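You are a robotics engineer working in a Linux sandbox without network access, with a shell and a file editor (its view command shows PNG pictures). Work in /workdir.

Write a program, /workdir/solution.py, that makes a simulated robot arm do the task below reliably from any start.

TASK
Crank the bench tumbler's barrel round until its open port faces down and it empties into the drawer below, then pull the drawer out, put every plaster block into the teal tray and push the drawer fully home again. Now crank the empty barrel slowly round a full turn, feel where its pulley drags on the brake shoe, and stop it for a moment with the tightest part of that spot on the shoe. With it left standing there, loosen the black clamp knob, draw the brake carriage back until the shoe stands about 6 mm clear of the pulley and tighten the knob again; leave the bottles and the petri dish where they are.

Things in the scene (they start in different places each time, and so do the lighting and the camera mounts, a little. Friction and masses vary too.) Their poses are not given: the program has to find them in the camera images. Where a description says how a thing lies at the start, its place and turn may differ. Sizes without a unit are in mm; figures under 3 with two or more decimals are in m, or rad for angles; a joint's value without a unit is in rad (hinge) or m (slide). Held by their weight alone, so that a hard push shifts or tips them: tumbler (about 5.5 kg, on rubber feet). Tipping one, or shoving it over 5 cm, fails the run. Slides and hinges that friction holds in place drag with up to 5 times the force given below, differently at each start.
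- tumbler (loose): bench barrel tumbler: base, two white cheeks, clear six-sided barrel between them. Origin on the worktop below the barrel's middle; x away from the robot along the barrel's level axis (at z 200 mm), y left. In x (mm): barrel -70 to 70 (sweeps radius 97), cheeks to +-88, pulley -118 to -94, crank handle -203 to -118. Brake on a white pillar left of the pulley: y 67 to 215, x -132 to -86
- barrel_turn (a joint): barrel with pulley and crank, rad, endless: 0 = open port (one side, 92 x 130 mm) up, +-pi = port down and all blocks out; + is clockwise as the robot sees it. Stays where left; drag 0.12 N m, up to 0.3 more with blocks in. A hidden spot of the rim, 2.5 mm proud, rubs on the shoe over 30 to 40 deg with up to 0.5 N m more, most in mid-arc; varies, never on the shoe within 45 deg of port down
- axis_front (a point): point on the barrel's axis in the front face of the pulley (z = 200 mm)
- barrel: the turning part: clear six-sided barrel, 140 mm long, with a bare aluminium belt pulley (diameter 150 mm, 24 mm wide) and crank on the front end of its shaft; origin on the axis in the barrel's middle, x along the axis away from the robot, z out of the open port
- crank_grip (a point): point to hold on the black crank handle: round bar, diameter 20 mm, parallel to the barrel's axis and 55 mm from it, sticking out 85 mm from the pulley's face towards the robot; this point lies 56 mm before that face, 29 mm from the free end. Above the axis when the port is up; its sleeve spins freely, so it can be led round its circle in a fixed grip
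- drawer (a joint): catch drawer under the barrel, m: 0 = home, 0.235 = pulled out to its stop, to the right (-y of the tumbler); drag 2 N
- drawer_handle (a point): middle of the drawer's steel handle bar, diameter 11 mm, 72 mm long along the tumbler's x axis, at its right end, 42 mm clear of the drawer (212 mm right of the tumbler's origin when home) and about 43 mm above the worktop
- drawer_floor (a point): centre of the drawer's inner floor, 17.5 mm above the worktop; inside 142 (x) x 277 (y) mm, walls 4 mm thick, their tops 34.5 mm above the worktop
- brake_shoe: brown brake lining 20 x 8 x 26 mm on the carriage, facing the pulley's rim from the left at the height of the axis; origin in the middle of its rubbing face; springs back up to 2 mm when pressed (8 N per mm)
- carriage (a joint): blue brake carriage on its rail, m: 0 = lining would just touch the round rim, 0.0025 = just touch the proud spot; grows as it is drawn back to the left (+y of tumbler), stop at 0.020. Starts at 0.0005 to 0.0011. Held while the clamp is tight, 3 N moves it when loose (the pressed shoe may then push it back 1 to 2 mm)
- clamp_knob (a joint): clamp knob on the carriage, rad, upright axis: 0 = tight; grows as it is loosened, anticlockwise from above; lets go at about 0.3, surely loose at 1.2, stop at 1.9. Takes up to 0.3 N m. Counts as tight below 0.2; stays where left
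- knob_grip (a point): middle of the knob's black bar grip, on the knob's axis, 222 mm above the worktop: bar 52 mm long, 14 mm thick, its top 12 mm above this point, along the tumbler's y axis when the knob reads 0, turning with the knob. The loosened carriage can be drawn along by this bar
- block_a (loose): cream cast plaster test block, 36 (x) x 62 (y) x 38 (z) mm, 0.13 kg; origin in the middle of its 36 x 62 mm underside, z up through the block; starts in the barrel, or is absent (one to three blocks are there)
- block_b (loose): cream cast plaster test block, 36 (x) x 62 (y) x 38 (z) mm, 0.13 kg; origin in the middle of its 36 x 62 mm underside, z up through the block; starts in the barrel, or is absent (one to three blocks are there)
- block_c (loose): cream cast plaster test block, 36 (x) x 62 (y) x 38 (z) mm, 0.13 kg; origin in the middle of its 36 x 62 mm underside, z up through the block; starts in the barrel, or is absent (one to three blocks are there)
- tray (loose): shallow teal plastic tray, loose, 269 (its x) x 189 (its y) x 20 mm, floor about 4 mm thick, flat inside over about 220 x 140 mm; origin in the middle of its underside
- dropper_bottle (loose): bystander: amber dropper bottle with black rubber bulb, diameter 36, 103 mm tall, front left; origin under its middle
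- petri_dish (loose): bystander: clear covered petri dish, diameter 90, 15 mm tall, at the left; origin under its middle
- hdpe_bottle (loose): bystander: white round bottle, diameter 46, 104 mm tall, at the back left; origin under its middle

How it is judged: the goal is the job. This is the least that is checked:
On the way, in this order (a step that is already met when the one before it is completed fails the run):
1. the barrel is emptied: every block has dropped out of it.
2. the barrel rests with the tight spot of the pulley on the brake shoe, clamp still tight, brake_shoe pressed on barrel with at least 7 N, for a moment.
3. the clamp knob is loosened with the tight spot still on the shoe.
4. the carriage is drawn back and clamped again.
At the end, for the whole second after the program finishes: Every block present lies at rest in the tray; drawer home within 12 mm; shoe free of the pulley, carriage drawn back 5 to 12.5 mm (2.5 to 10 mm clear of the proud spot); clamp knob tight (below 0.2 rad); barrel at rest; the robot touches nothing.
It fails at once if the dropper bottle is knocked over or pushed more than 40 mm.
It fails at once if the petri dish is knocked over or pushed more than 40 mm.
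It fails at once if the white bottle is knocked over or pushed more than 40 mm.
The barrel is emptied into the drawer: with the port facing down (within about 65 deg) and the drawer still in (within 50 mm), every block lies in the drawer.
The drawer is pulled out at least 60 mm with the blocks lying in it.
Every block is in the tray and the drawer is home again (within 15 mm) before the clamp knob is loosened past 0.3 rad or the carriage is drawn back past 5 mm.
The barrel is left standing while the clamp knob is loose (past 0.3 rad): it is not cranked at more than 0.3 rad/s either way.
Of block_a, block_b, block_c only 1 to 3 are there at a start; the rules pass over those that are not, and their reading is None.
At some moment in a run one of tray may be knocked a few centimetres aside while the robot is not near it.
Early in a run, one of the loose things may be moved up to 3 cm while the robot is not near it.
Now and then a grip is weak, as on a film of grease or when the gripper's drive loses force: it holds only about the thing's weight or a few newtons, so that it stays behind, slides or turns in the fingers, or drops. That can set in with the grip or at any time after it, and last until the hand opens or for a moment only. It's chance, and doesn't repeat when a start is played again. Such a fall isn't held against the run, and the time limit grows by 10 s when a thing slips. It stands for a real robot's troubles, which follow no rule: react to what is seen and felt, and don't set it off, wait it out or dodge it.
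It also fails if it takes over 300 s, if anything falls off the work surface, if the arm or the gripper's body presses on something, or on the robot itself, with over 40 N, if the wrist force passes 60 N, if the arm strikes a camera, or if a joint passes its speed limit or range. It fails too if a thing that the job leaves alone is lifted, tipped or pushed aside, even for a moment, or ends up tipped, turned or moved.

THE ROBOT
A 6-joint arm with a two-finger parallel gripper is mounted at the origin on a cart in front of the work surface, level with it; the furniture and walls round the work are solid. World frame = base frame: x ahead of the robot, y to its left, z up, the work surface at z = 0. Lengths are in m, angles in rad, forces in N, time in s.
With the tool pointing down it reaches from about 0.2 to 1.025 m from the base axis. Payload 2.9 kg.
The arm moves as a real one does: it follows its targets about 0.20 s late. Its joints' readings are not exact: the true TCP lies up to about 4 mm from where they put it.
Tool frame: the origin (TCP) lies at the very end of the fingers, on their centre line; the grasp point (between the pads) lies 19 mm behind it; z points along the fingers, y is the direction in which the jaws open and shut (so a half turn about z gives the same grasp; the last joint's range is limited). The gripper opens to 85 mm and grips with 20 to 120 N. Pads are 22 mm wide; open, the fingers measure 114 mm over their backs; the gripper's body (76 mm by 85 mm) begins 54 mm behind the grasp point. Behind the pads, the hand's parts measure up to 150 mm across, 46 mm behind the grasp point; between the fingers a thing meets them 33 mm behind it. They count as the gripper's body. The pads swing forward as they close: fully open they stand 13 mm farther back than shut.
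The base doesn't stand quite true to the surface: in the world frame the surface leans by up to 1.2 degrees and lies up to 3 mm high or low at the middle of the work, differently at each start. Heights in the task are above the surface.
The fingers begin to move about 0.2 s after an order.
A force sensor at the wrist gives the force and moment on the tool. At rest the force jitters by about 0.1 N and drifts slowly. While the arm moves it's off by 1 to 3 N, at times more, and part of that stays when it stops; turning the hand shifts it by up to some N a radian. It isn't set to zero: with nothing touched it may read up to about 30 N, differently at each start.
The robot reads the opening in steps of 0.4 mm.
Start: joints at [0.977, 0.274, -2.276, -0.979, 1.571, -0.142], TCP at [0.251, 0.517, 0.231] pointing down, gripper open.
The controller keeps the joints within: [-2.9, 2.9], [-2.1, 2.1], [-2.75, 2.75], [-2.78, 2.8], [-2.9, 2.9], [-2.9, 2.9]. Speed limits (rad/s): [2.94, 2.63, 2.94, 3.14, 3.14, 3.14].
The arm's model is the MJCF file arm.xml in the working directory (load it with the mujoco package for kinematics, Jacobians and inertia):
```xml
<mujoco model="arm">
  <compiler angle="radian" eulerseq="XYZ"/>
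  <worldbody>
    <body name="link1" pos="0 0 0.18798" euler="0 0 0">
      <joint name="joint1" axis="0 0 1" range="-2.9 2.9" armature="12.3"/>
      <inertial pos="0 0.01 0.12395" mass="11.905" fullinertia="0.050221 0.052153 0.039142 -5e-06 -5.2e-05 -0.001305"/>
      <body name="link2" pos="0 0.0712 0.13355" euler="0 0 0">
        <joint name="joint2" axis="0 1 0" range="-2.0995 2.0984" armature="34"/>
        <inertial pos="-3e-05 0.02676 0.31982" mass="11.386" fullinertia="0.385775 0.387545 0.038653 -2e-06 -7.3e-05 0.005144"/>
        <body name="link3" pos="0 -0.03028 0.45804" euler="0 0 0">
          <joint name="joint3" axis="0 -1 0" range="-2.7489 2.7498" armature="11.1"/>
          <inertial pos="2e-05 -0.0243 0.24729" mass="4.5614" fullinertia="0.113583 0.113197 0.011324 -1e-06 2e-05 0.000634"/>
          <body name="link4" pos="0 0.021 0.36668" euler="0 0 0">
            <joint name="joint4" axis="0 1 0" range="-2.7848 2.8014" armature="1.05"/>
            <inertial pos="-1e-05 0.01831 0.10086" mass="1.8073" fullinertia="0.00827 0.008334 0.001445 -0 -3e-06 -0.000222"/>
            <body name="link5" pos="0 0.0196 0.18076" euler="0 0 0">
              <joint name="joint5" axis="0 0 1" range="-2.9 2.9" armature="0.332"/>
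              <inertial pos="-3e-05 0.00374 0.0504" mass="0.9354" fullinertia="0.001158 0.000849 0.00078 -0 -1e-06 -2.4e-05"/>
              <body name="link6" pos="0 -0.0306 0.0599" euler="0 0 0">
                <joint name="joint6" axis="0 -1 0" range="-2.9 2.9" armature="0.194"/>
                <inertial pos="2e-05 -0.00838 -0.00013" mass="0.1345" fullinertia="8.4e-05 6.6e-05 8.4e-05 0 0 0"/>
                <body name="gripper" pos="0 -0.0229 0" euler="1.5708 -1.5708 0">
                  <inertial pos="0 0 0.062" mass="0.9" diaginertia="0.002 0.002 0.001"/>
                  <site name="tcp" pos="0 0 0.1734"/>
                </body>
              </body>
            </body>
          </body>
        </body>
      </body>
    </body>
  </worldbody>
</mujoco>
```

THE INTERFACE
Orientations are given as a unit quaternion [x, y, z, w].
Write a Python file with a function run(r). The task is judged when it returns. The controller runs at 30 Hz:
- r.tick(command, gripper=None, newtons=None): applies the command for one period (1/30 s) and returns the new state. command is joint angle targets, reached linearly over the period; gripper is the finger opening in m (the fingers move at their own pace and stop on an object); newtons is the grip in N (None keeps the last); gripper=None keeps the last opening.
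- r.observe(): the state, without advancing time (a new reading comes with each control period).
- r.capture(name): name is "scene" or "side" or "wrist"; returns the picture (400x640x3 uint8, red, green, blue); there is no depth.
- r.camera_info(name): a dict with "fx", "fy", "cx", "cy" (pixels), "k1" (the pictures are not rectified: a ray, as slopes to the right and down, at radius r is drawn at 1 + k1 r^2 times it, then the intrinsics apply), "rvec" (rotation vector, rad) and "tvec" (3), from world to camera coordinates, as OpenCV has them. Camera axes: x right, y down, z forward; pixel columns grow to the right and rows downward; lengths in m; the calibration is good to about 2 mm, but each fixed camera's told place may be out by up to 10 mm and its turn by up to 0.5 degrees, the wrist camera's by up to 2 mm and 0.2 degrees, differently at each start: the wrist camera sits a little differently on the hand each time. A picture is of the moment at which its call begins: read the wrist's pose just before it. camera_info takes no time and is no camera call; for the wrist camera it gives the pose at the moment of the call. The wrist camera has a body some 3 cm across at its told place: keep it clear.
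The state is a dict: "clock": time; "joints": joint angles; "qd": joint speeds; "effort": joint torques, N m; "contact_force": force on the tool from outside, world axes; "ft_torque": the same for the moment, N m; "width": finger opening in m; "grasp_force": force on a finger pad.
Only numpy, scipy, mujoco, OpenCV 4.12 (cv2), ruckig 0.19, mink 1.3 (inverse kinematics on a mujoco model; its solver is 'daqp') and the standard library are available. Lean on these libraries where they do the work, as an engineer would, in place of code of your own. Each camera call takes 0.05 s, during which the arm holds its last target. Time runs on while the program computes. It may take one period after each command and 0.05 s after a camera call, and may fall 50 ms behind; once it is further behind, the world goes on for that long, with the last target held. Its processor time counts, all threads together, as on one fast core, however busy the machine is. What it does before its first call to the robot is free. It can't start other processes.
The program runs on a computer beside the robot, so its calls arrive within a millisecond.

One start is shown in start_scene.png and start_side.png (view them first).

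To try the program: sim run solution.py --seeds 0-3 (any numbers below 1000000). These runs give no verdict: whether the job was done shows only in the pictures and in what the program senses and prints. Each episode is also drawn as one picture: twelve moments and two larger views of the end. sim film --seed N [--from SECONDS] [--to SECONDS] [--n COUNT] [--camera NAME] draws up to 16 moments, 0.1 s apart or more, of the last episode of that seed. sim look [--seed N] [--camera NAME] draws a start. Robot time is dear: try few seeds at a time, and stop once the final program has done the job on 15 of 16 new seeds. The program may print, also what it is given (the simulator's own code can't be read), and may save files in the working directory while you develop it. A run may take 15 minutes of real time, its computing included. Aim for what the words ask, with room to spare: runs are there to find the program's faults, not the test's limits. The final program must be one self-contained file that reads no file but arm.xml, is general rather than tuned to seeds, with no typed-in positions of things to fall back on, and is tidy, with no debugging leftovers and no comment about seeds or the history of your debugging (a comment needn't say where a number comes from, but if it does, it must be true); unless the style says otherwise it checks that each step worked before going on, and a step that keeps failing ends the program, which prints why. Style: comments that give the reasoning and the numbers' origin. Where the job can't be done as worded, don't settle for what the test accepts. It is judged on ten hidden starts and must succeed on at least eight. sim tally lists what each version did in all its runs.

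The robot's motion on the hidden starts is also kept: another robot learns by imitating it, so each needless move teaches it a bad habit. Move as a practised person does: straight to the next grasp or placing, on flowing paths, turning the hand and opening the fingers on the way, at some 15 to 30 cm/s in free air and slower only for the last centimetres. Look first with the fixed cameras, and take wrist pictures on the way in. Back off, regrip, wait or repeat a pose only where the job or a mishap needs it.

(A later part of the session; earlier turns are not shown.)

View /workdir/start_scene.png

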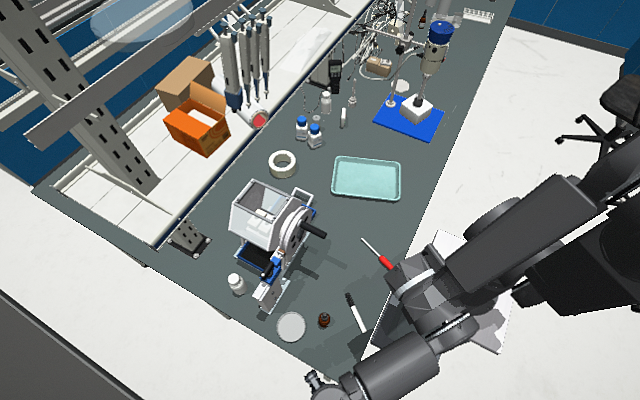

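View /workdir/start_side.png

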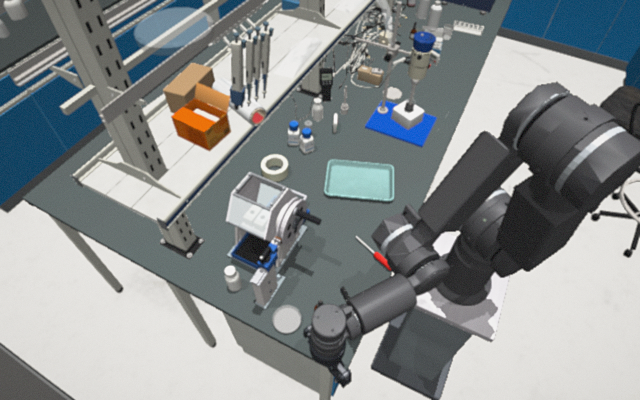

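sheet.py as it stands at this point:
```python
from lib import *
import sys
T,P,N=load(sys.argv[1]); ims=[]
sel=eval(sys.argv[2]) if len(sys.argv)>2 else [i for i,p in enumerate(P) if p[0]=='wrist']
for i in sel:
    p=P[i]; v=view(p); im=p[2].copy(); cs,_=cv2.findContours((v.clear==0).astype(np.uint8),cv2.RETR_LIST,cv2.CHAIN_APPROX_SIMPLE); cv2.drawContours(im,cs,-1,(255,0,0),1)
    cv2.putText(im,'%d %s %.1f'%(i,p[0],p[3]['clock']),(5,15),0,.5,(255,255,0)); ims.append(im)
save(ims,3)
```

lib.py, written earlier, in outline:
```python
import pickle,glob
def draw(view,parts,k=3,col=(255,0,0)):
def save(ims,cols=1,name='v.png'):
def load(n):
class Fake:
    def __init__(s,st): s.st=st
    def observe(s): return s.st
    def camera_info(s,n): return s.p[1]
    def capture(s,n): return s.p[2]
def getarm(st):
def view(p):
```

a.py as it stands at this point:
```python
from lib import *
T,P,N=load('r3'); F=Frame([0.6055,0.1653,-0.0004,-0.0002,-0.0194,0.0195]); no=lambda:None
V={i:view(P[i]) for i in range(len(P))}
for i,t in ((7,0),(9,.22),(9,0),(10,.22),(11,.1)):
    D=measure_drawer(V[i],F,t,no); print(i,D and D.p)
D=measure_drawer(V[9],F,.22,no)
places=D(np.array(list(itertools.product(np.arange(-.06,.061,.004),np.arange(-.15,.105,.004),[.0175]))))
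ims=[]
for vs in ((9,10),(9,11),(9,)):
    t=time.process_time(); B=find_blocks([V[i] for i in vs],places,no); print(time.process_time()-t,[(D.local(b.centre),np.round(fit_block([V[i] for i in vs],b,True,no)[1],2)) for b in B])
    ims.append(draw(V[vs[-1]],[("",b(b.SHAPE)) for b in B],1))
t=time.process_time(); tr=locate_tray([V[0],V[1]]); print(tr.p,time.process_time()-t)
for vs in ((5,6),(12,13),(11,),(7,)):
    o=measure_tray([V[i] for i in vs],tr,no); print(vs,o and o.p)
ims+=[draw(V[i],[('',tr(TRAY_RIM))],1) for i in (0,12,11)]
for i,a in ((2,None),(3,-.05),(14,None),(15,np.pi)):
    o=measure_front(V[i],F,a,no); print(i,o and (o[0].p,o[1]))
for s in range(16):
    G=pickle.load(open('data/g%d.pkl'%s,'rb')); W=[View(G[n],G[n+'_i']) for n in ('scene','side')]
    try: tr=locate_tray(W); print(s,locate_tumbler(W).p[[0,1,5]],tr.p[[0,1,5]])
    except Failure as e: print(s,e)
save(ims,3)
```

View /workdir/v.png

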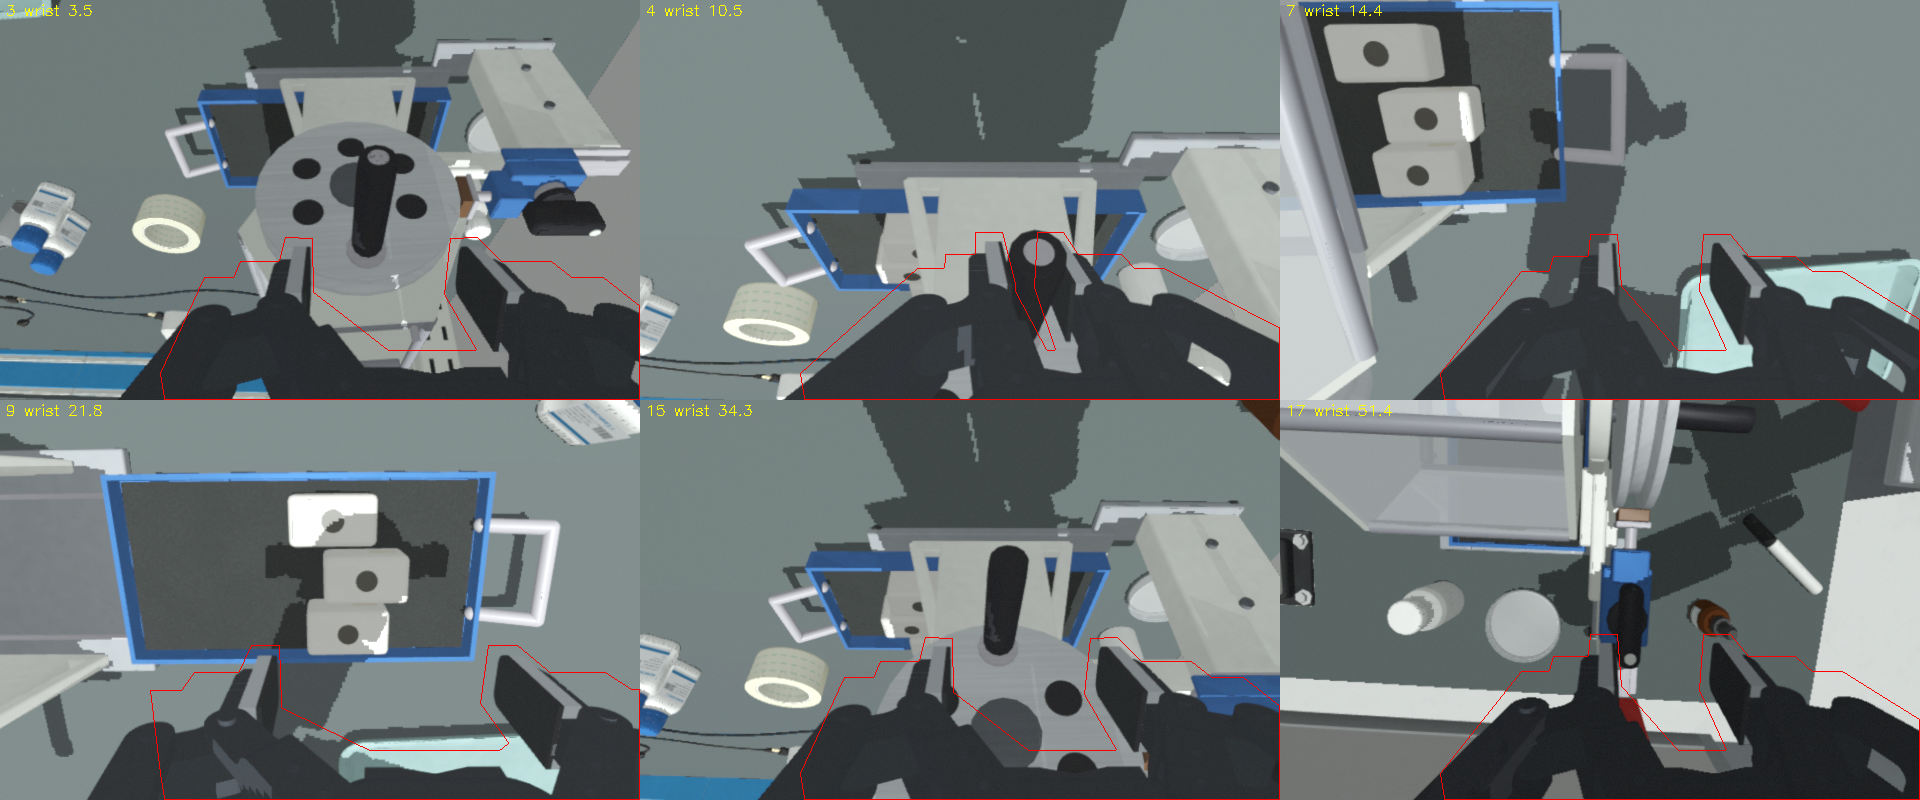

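```bash
cd /workdir; python3 sheet.py r0
```

View /workdir/pics/film_25_0.png

View /workdir/v.png

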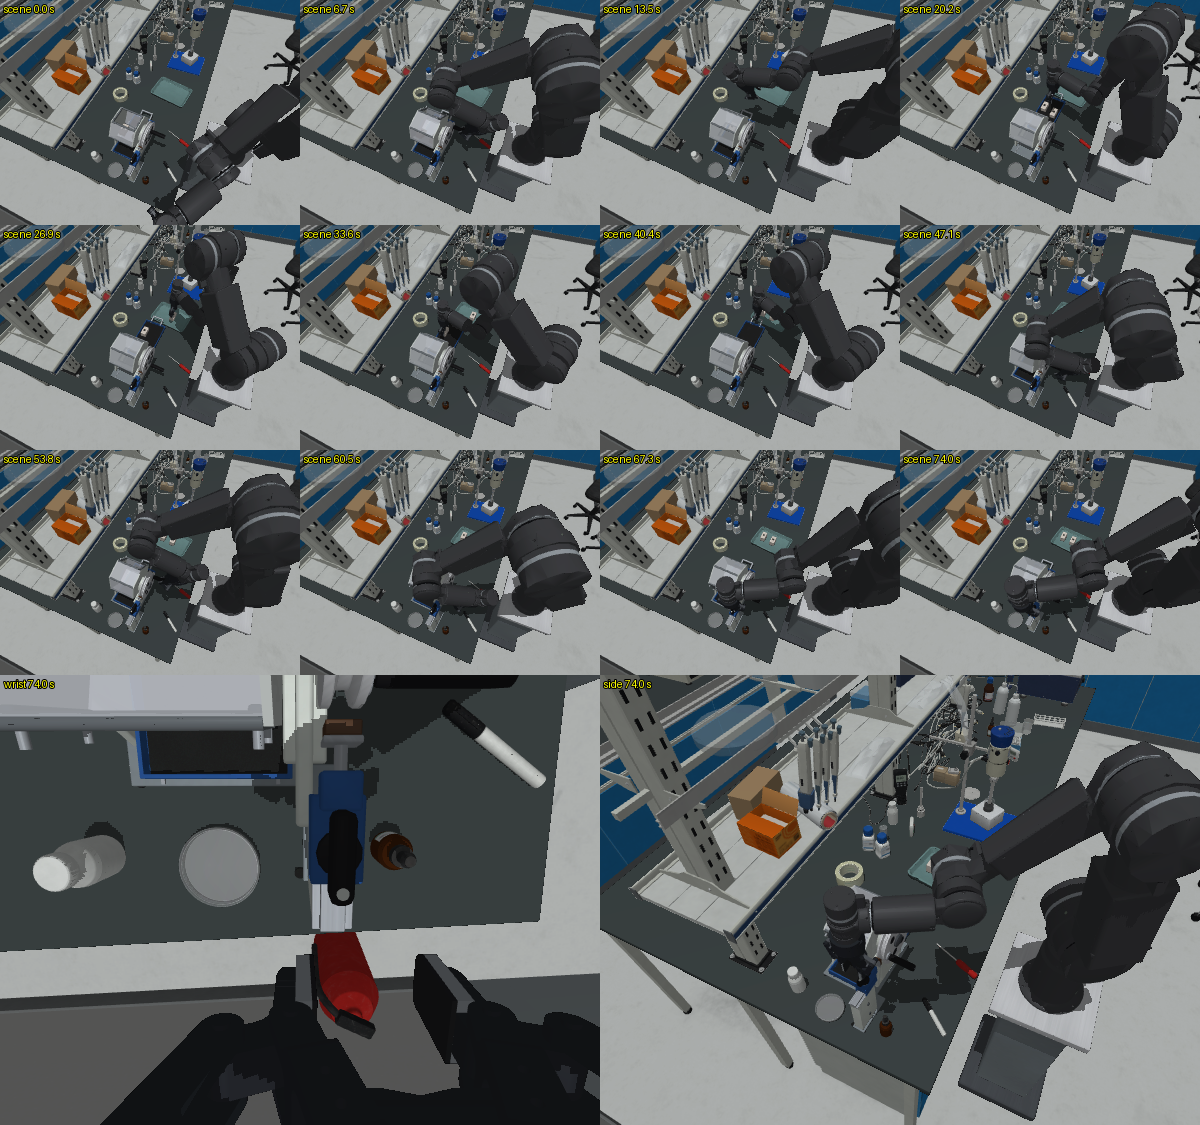

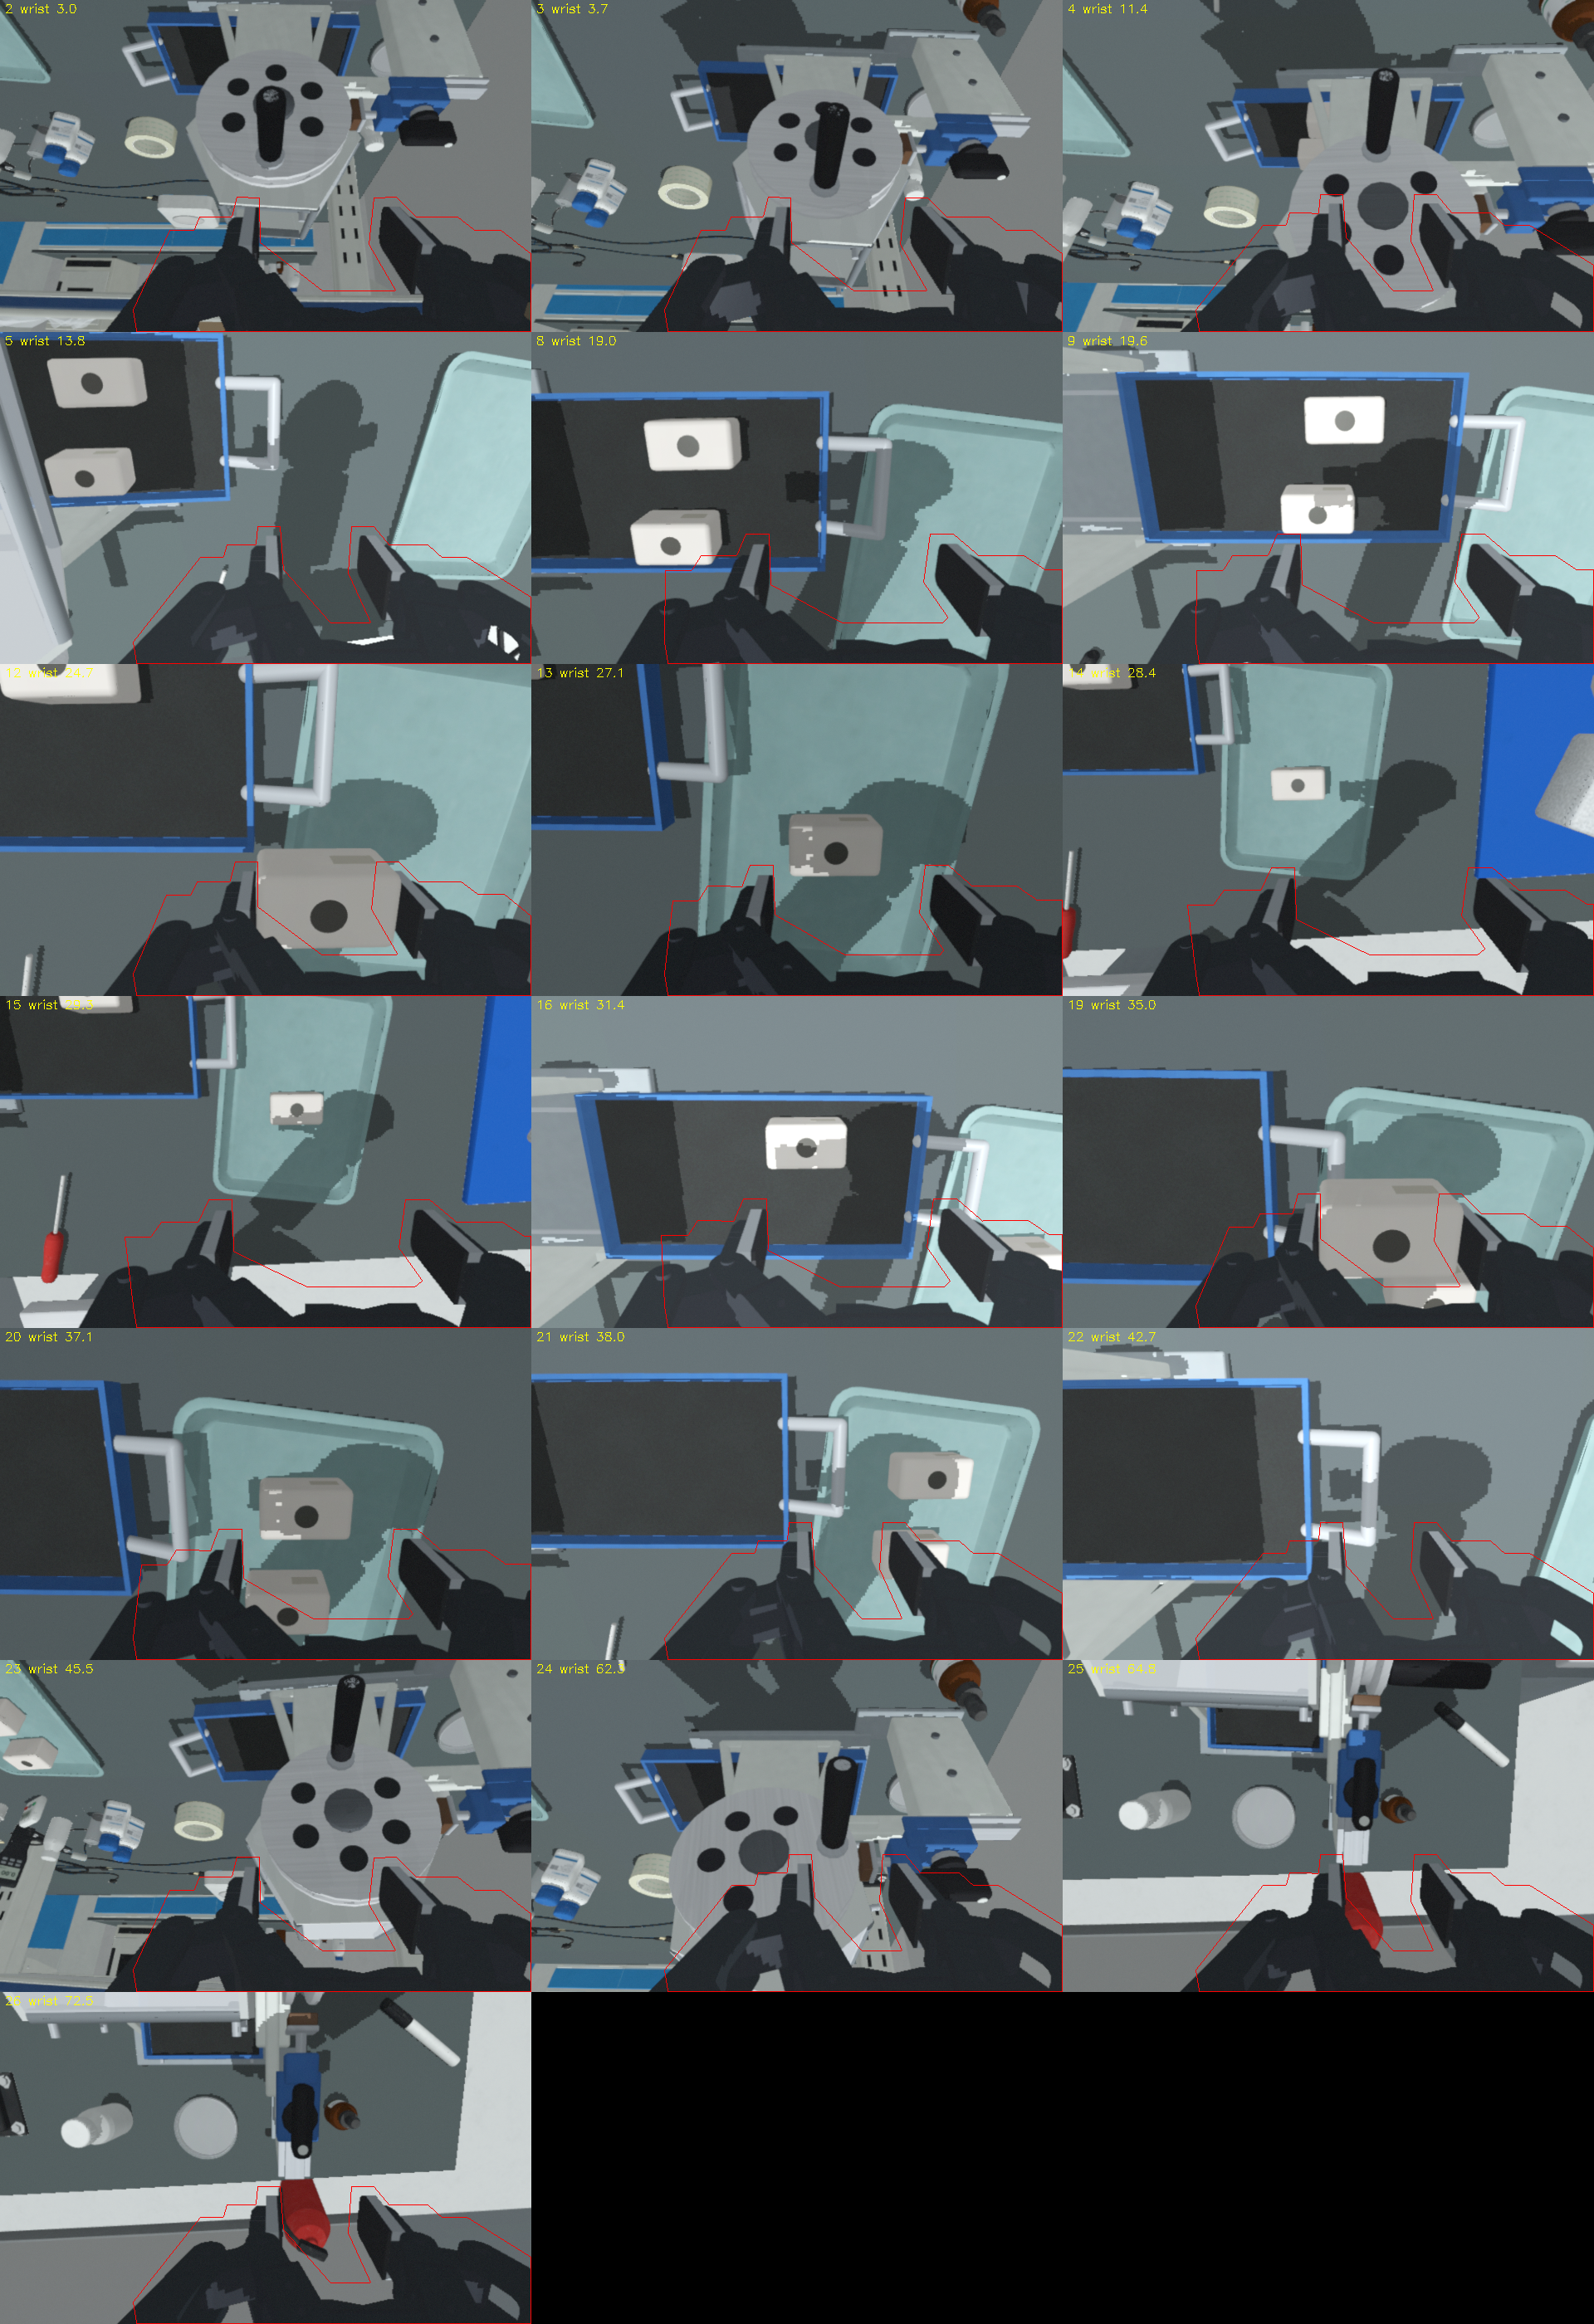

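```bash
cd /workdir; cat > prof.py <<'E'
from lib import *
import sys
T,P,N=load(sys.argv[1]); a=getarm(T[0][3]); t=np.array([x[3]['clock'] for x in T]); p=np.array([a.forward(x[3]['joints'])[0] for x in T]); F=np.array([x[3]['contact_force'] for x in T]); F-=F[0]
v=np.linalg.norm(np.gradient(p,t,axis=0),axis=1); w=np.array([x[3]['width'] for x in T]); qd=np.abs([x[3]['qd'] for x in T]).max(1); ims=[]
n=3
for i in range(n):
    k=(t>t[-1]*i/n)&(t<=t[-1]*(i+1)/n)
    ims+=[plot([(t[k],v[k]),(t[k],w[k]*2),(t[k],p[k,2]),(t[k],qd[k]/10)],1900,260,'speed red, 2*width green, z blue, qd/10 black'),plot([(t[k],F[k,j]) for j in range(3)],1900,170,'force')]
save(ims,1,'v2.png')
E
python3 prof.py r0
cat > a.py <<'E'
from lib import *
T,P,N=load('r0'); V={i:view(P[i]) for i in range(len(P))}; no=lambda:None
F=locate_tumbler([V[0],V[1]]); first=True
for i in (2,3,4,23,24):
    g,_=search([V[i]],TUMBLER_MARKS,F,*[np.arange(-0.048, 0.049, 0.004)]*2,[0],4); lean,dr=(0.015,0) if i<4 else (.0003,.003)
    p,met=fit_outlines([V[i]],front_model,np.r_[g.p,search_barrel_turn(V[i],g),0],[0.01, 0.01, 0.005, lean, lean, 0.06, 0.15, dr], (14, 10, 6, 4, 3, 2)); print(i,p,np.round(met,1)); F=Frame(p)
    if i==3: F0=F
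H=measure_drawer(V[5],F0,0,no); print(H.p)
for i,t in ((8,.19),(9,.19),(16,.19),(21,.19),(22,0)): D=measure_drawer(V[i],H,t,no); print(i,H.local(D.origin),D.p[5])
a=getarm(T[0][3])
for t in (16,18.2,40,42.2): s=min(T,key=lambda x:abs(x[3]['clock']-t))[3]; print(t,H.local(a.forward(s['joints'])[0]),s['width'])
tr=locate_tray([V[0],V[1]]); tr=Frame(np.r_[tr.p[:2],H(H.local(tr.origin)*[1,1,0])[2],H.p[3:5],tr.p[5]]); print(tr.p)
print(fit_outlines([V[14],V[15]],lambda p:[('teal',Frame(p)(TRAY_RIM))],tr.p,[.01,.01,.005,0,0,.05],(10,6,4,2)))
tr=measure_tray([V[14],V[15]],tr,no); ims=[]
for i,x in ((13,0),(20,-.068)):
    b=Block(tr([x,0,.023]),H.R); 
    for flat in (True,False): bb,m=fit_block([V[i]],b,flat,no); print(i,m,tr.local(bb.centre),bb.R[2])
    bb,m=fit_block([V[i]],b,True,no)
    ims+=[draw(V[i],[('',bb(bb.SHAPE)),('',bb(bb.DOT))],3)[400:900,750:1450],cv2.resize(np.repeat(V[i].cue('plaster').astype(np.uint8)[...,None],3,2),None,fx=3,fy=3)[400:900,750:1450]]
save(ims,2)
E
python3 a.py
```

View /workdir/v.png

View /workdir/v2.png

```text
2 [ 0.5676  0.168   0.0046  0.0052 -0.0009 -0.0702  0.0586  0.    ] [1.  1.  1.  0.7 0.9 0.6 0.6 0.9 0.7 0.6 0.5 0.5]
3 [ 0.5678  0.1672  0.0048  0.0029 -0.0007 -0.0698  0.0623  0.    ] [1.  1.  0.4 0.8 0.6 0.5 0.5 0.6 0.3 0.5 0.5 0.5]
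4 [ 0.5674  0.1671  0.0051  0.003  -0.0007 -0.0713 -3.1718  0.0005] [0.8 0.  1.  0.8 0.9 0.6 0.7 0.5 0.5 0.4 0.4 0.5]
23 [ 0.5677  0.1671  0.0051  0.003  -0.0008 -0.0733 -3.1719  0.0055] [0.8 1.  1.  1.  1.  0.7 0.7 0.6 0.8 0.4 0.5 0.5]
24 [ 0.5672  0.1671  0.0046  0.003  -0.0008 -0.071  -1.7108  0.0061] [0.  0.  0.9 1.  0.8 0.6 0.8 0.2 0.6 0.6 0.3 0.4]
[ 0.5685  0.1651  0.0047  0.0029 -0.0007 -0.0621]
8 [ 0.0016 -0.1792  0.002 ] -0.06270173674910523
9 [ 0.0005 -0.1786 -0.0001] -0.06148908822640799
16 [ 0.0003 -0.1783 -0.0001] -0.059846297070128854
21 [ 0.002  -0.1792  0.0017] -0.06419034190658394
22 [ 0.0001 -0.0052  0.0026] -0.06393961268066976
16 [ 0.0004 -0.2114  0.0296] 0.009639
18.2 [ 0.0012 -0.3879  0.0276] 0.039984
40 [ 0.0019 -0.3908  0.031 ] 0.009639
42.2 [ 0.0003 -0.2122  0.0334] 0.039627
[ 0.4572 -0.2767  0.0033  0.0029 -0.0007  2.9597]
(array([ 0.4767, -0.2765,  0.0073,  0.0029, -0.0007,  3.1072]), array([0.1159]))
13 -0.5438259481583824 [ 0.0028 -0.0005  0.023 ] [0.0005 0.003  1.    ]
13 -0.3224532073617439 [ 0.0079 -0.001   0.0209] [0.1455 0.0382 0.9886]
20 0.4128844310052364 [-0.0672  0.0011  0.023 ] [0.0005 0.003  1.    ]
20 1.082691512176005 [-0.0654  0.0016  0.0173] [-0.0146  0.0102  0.9998]
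```

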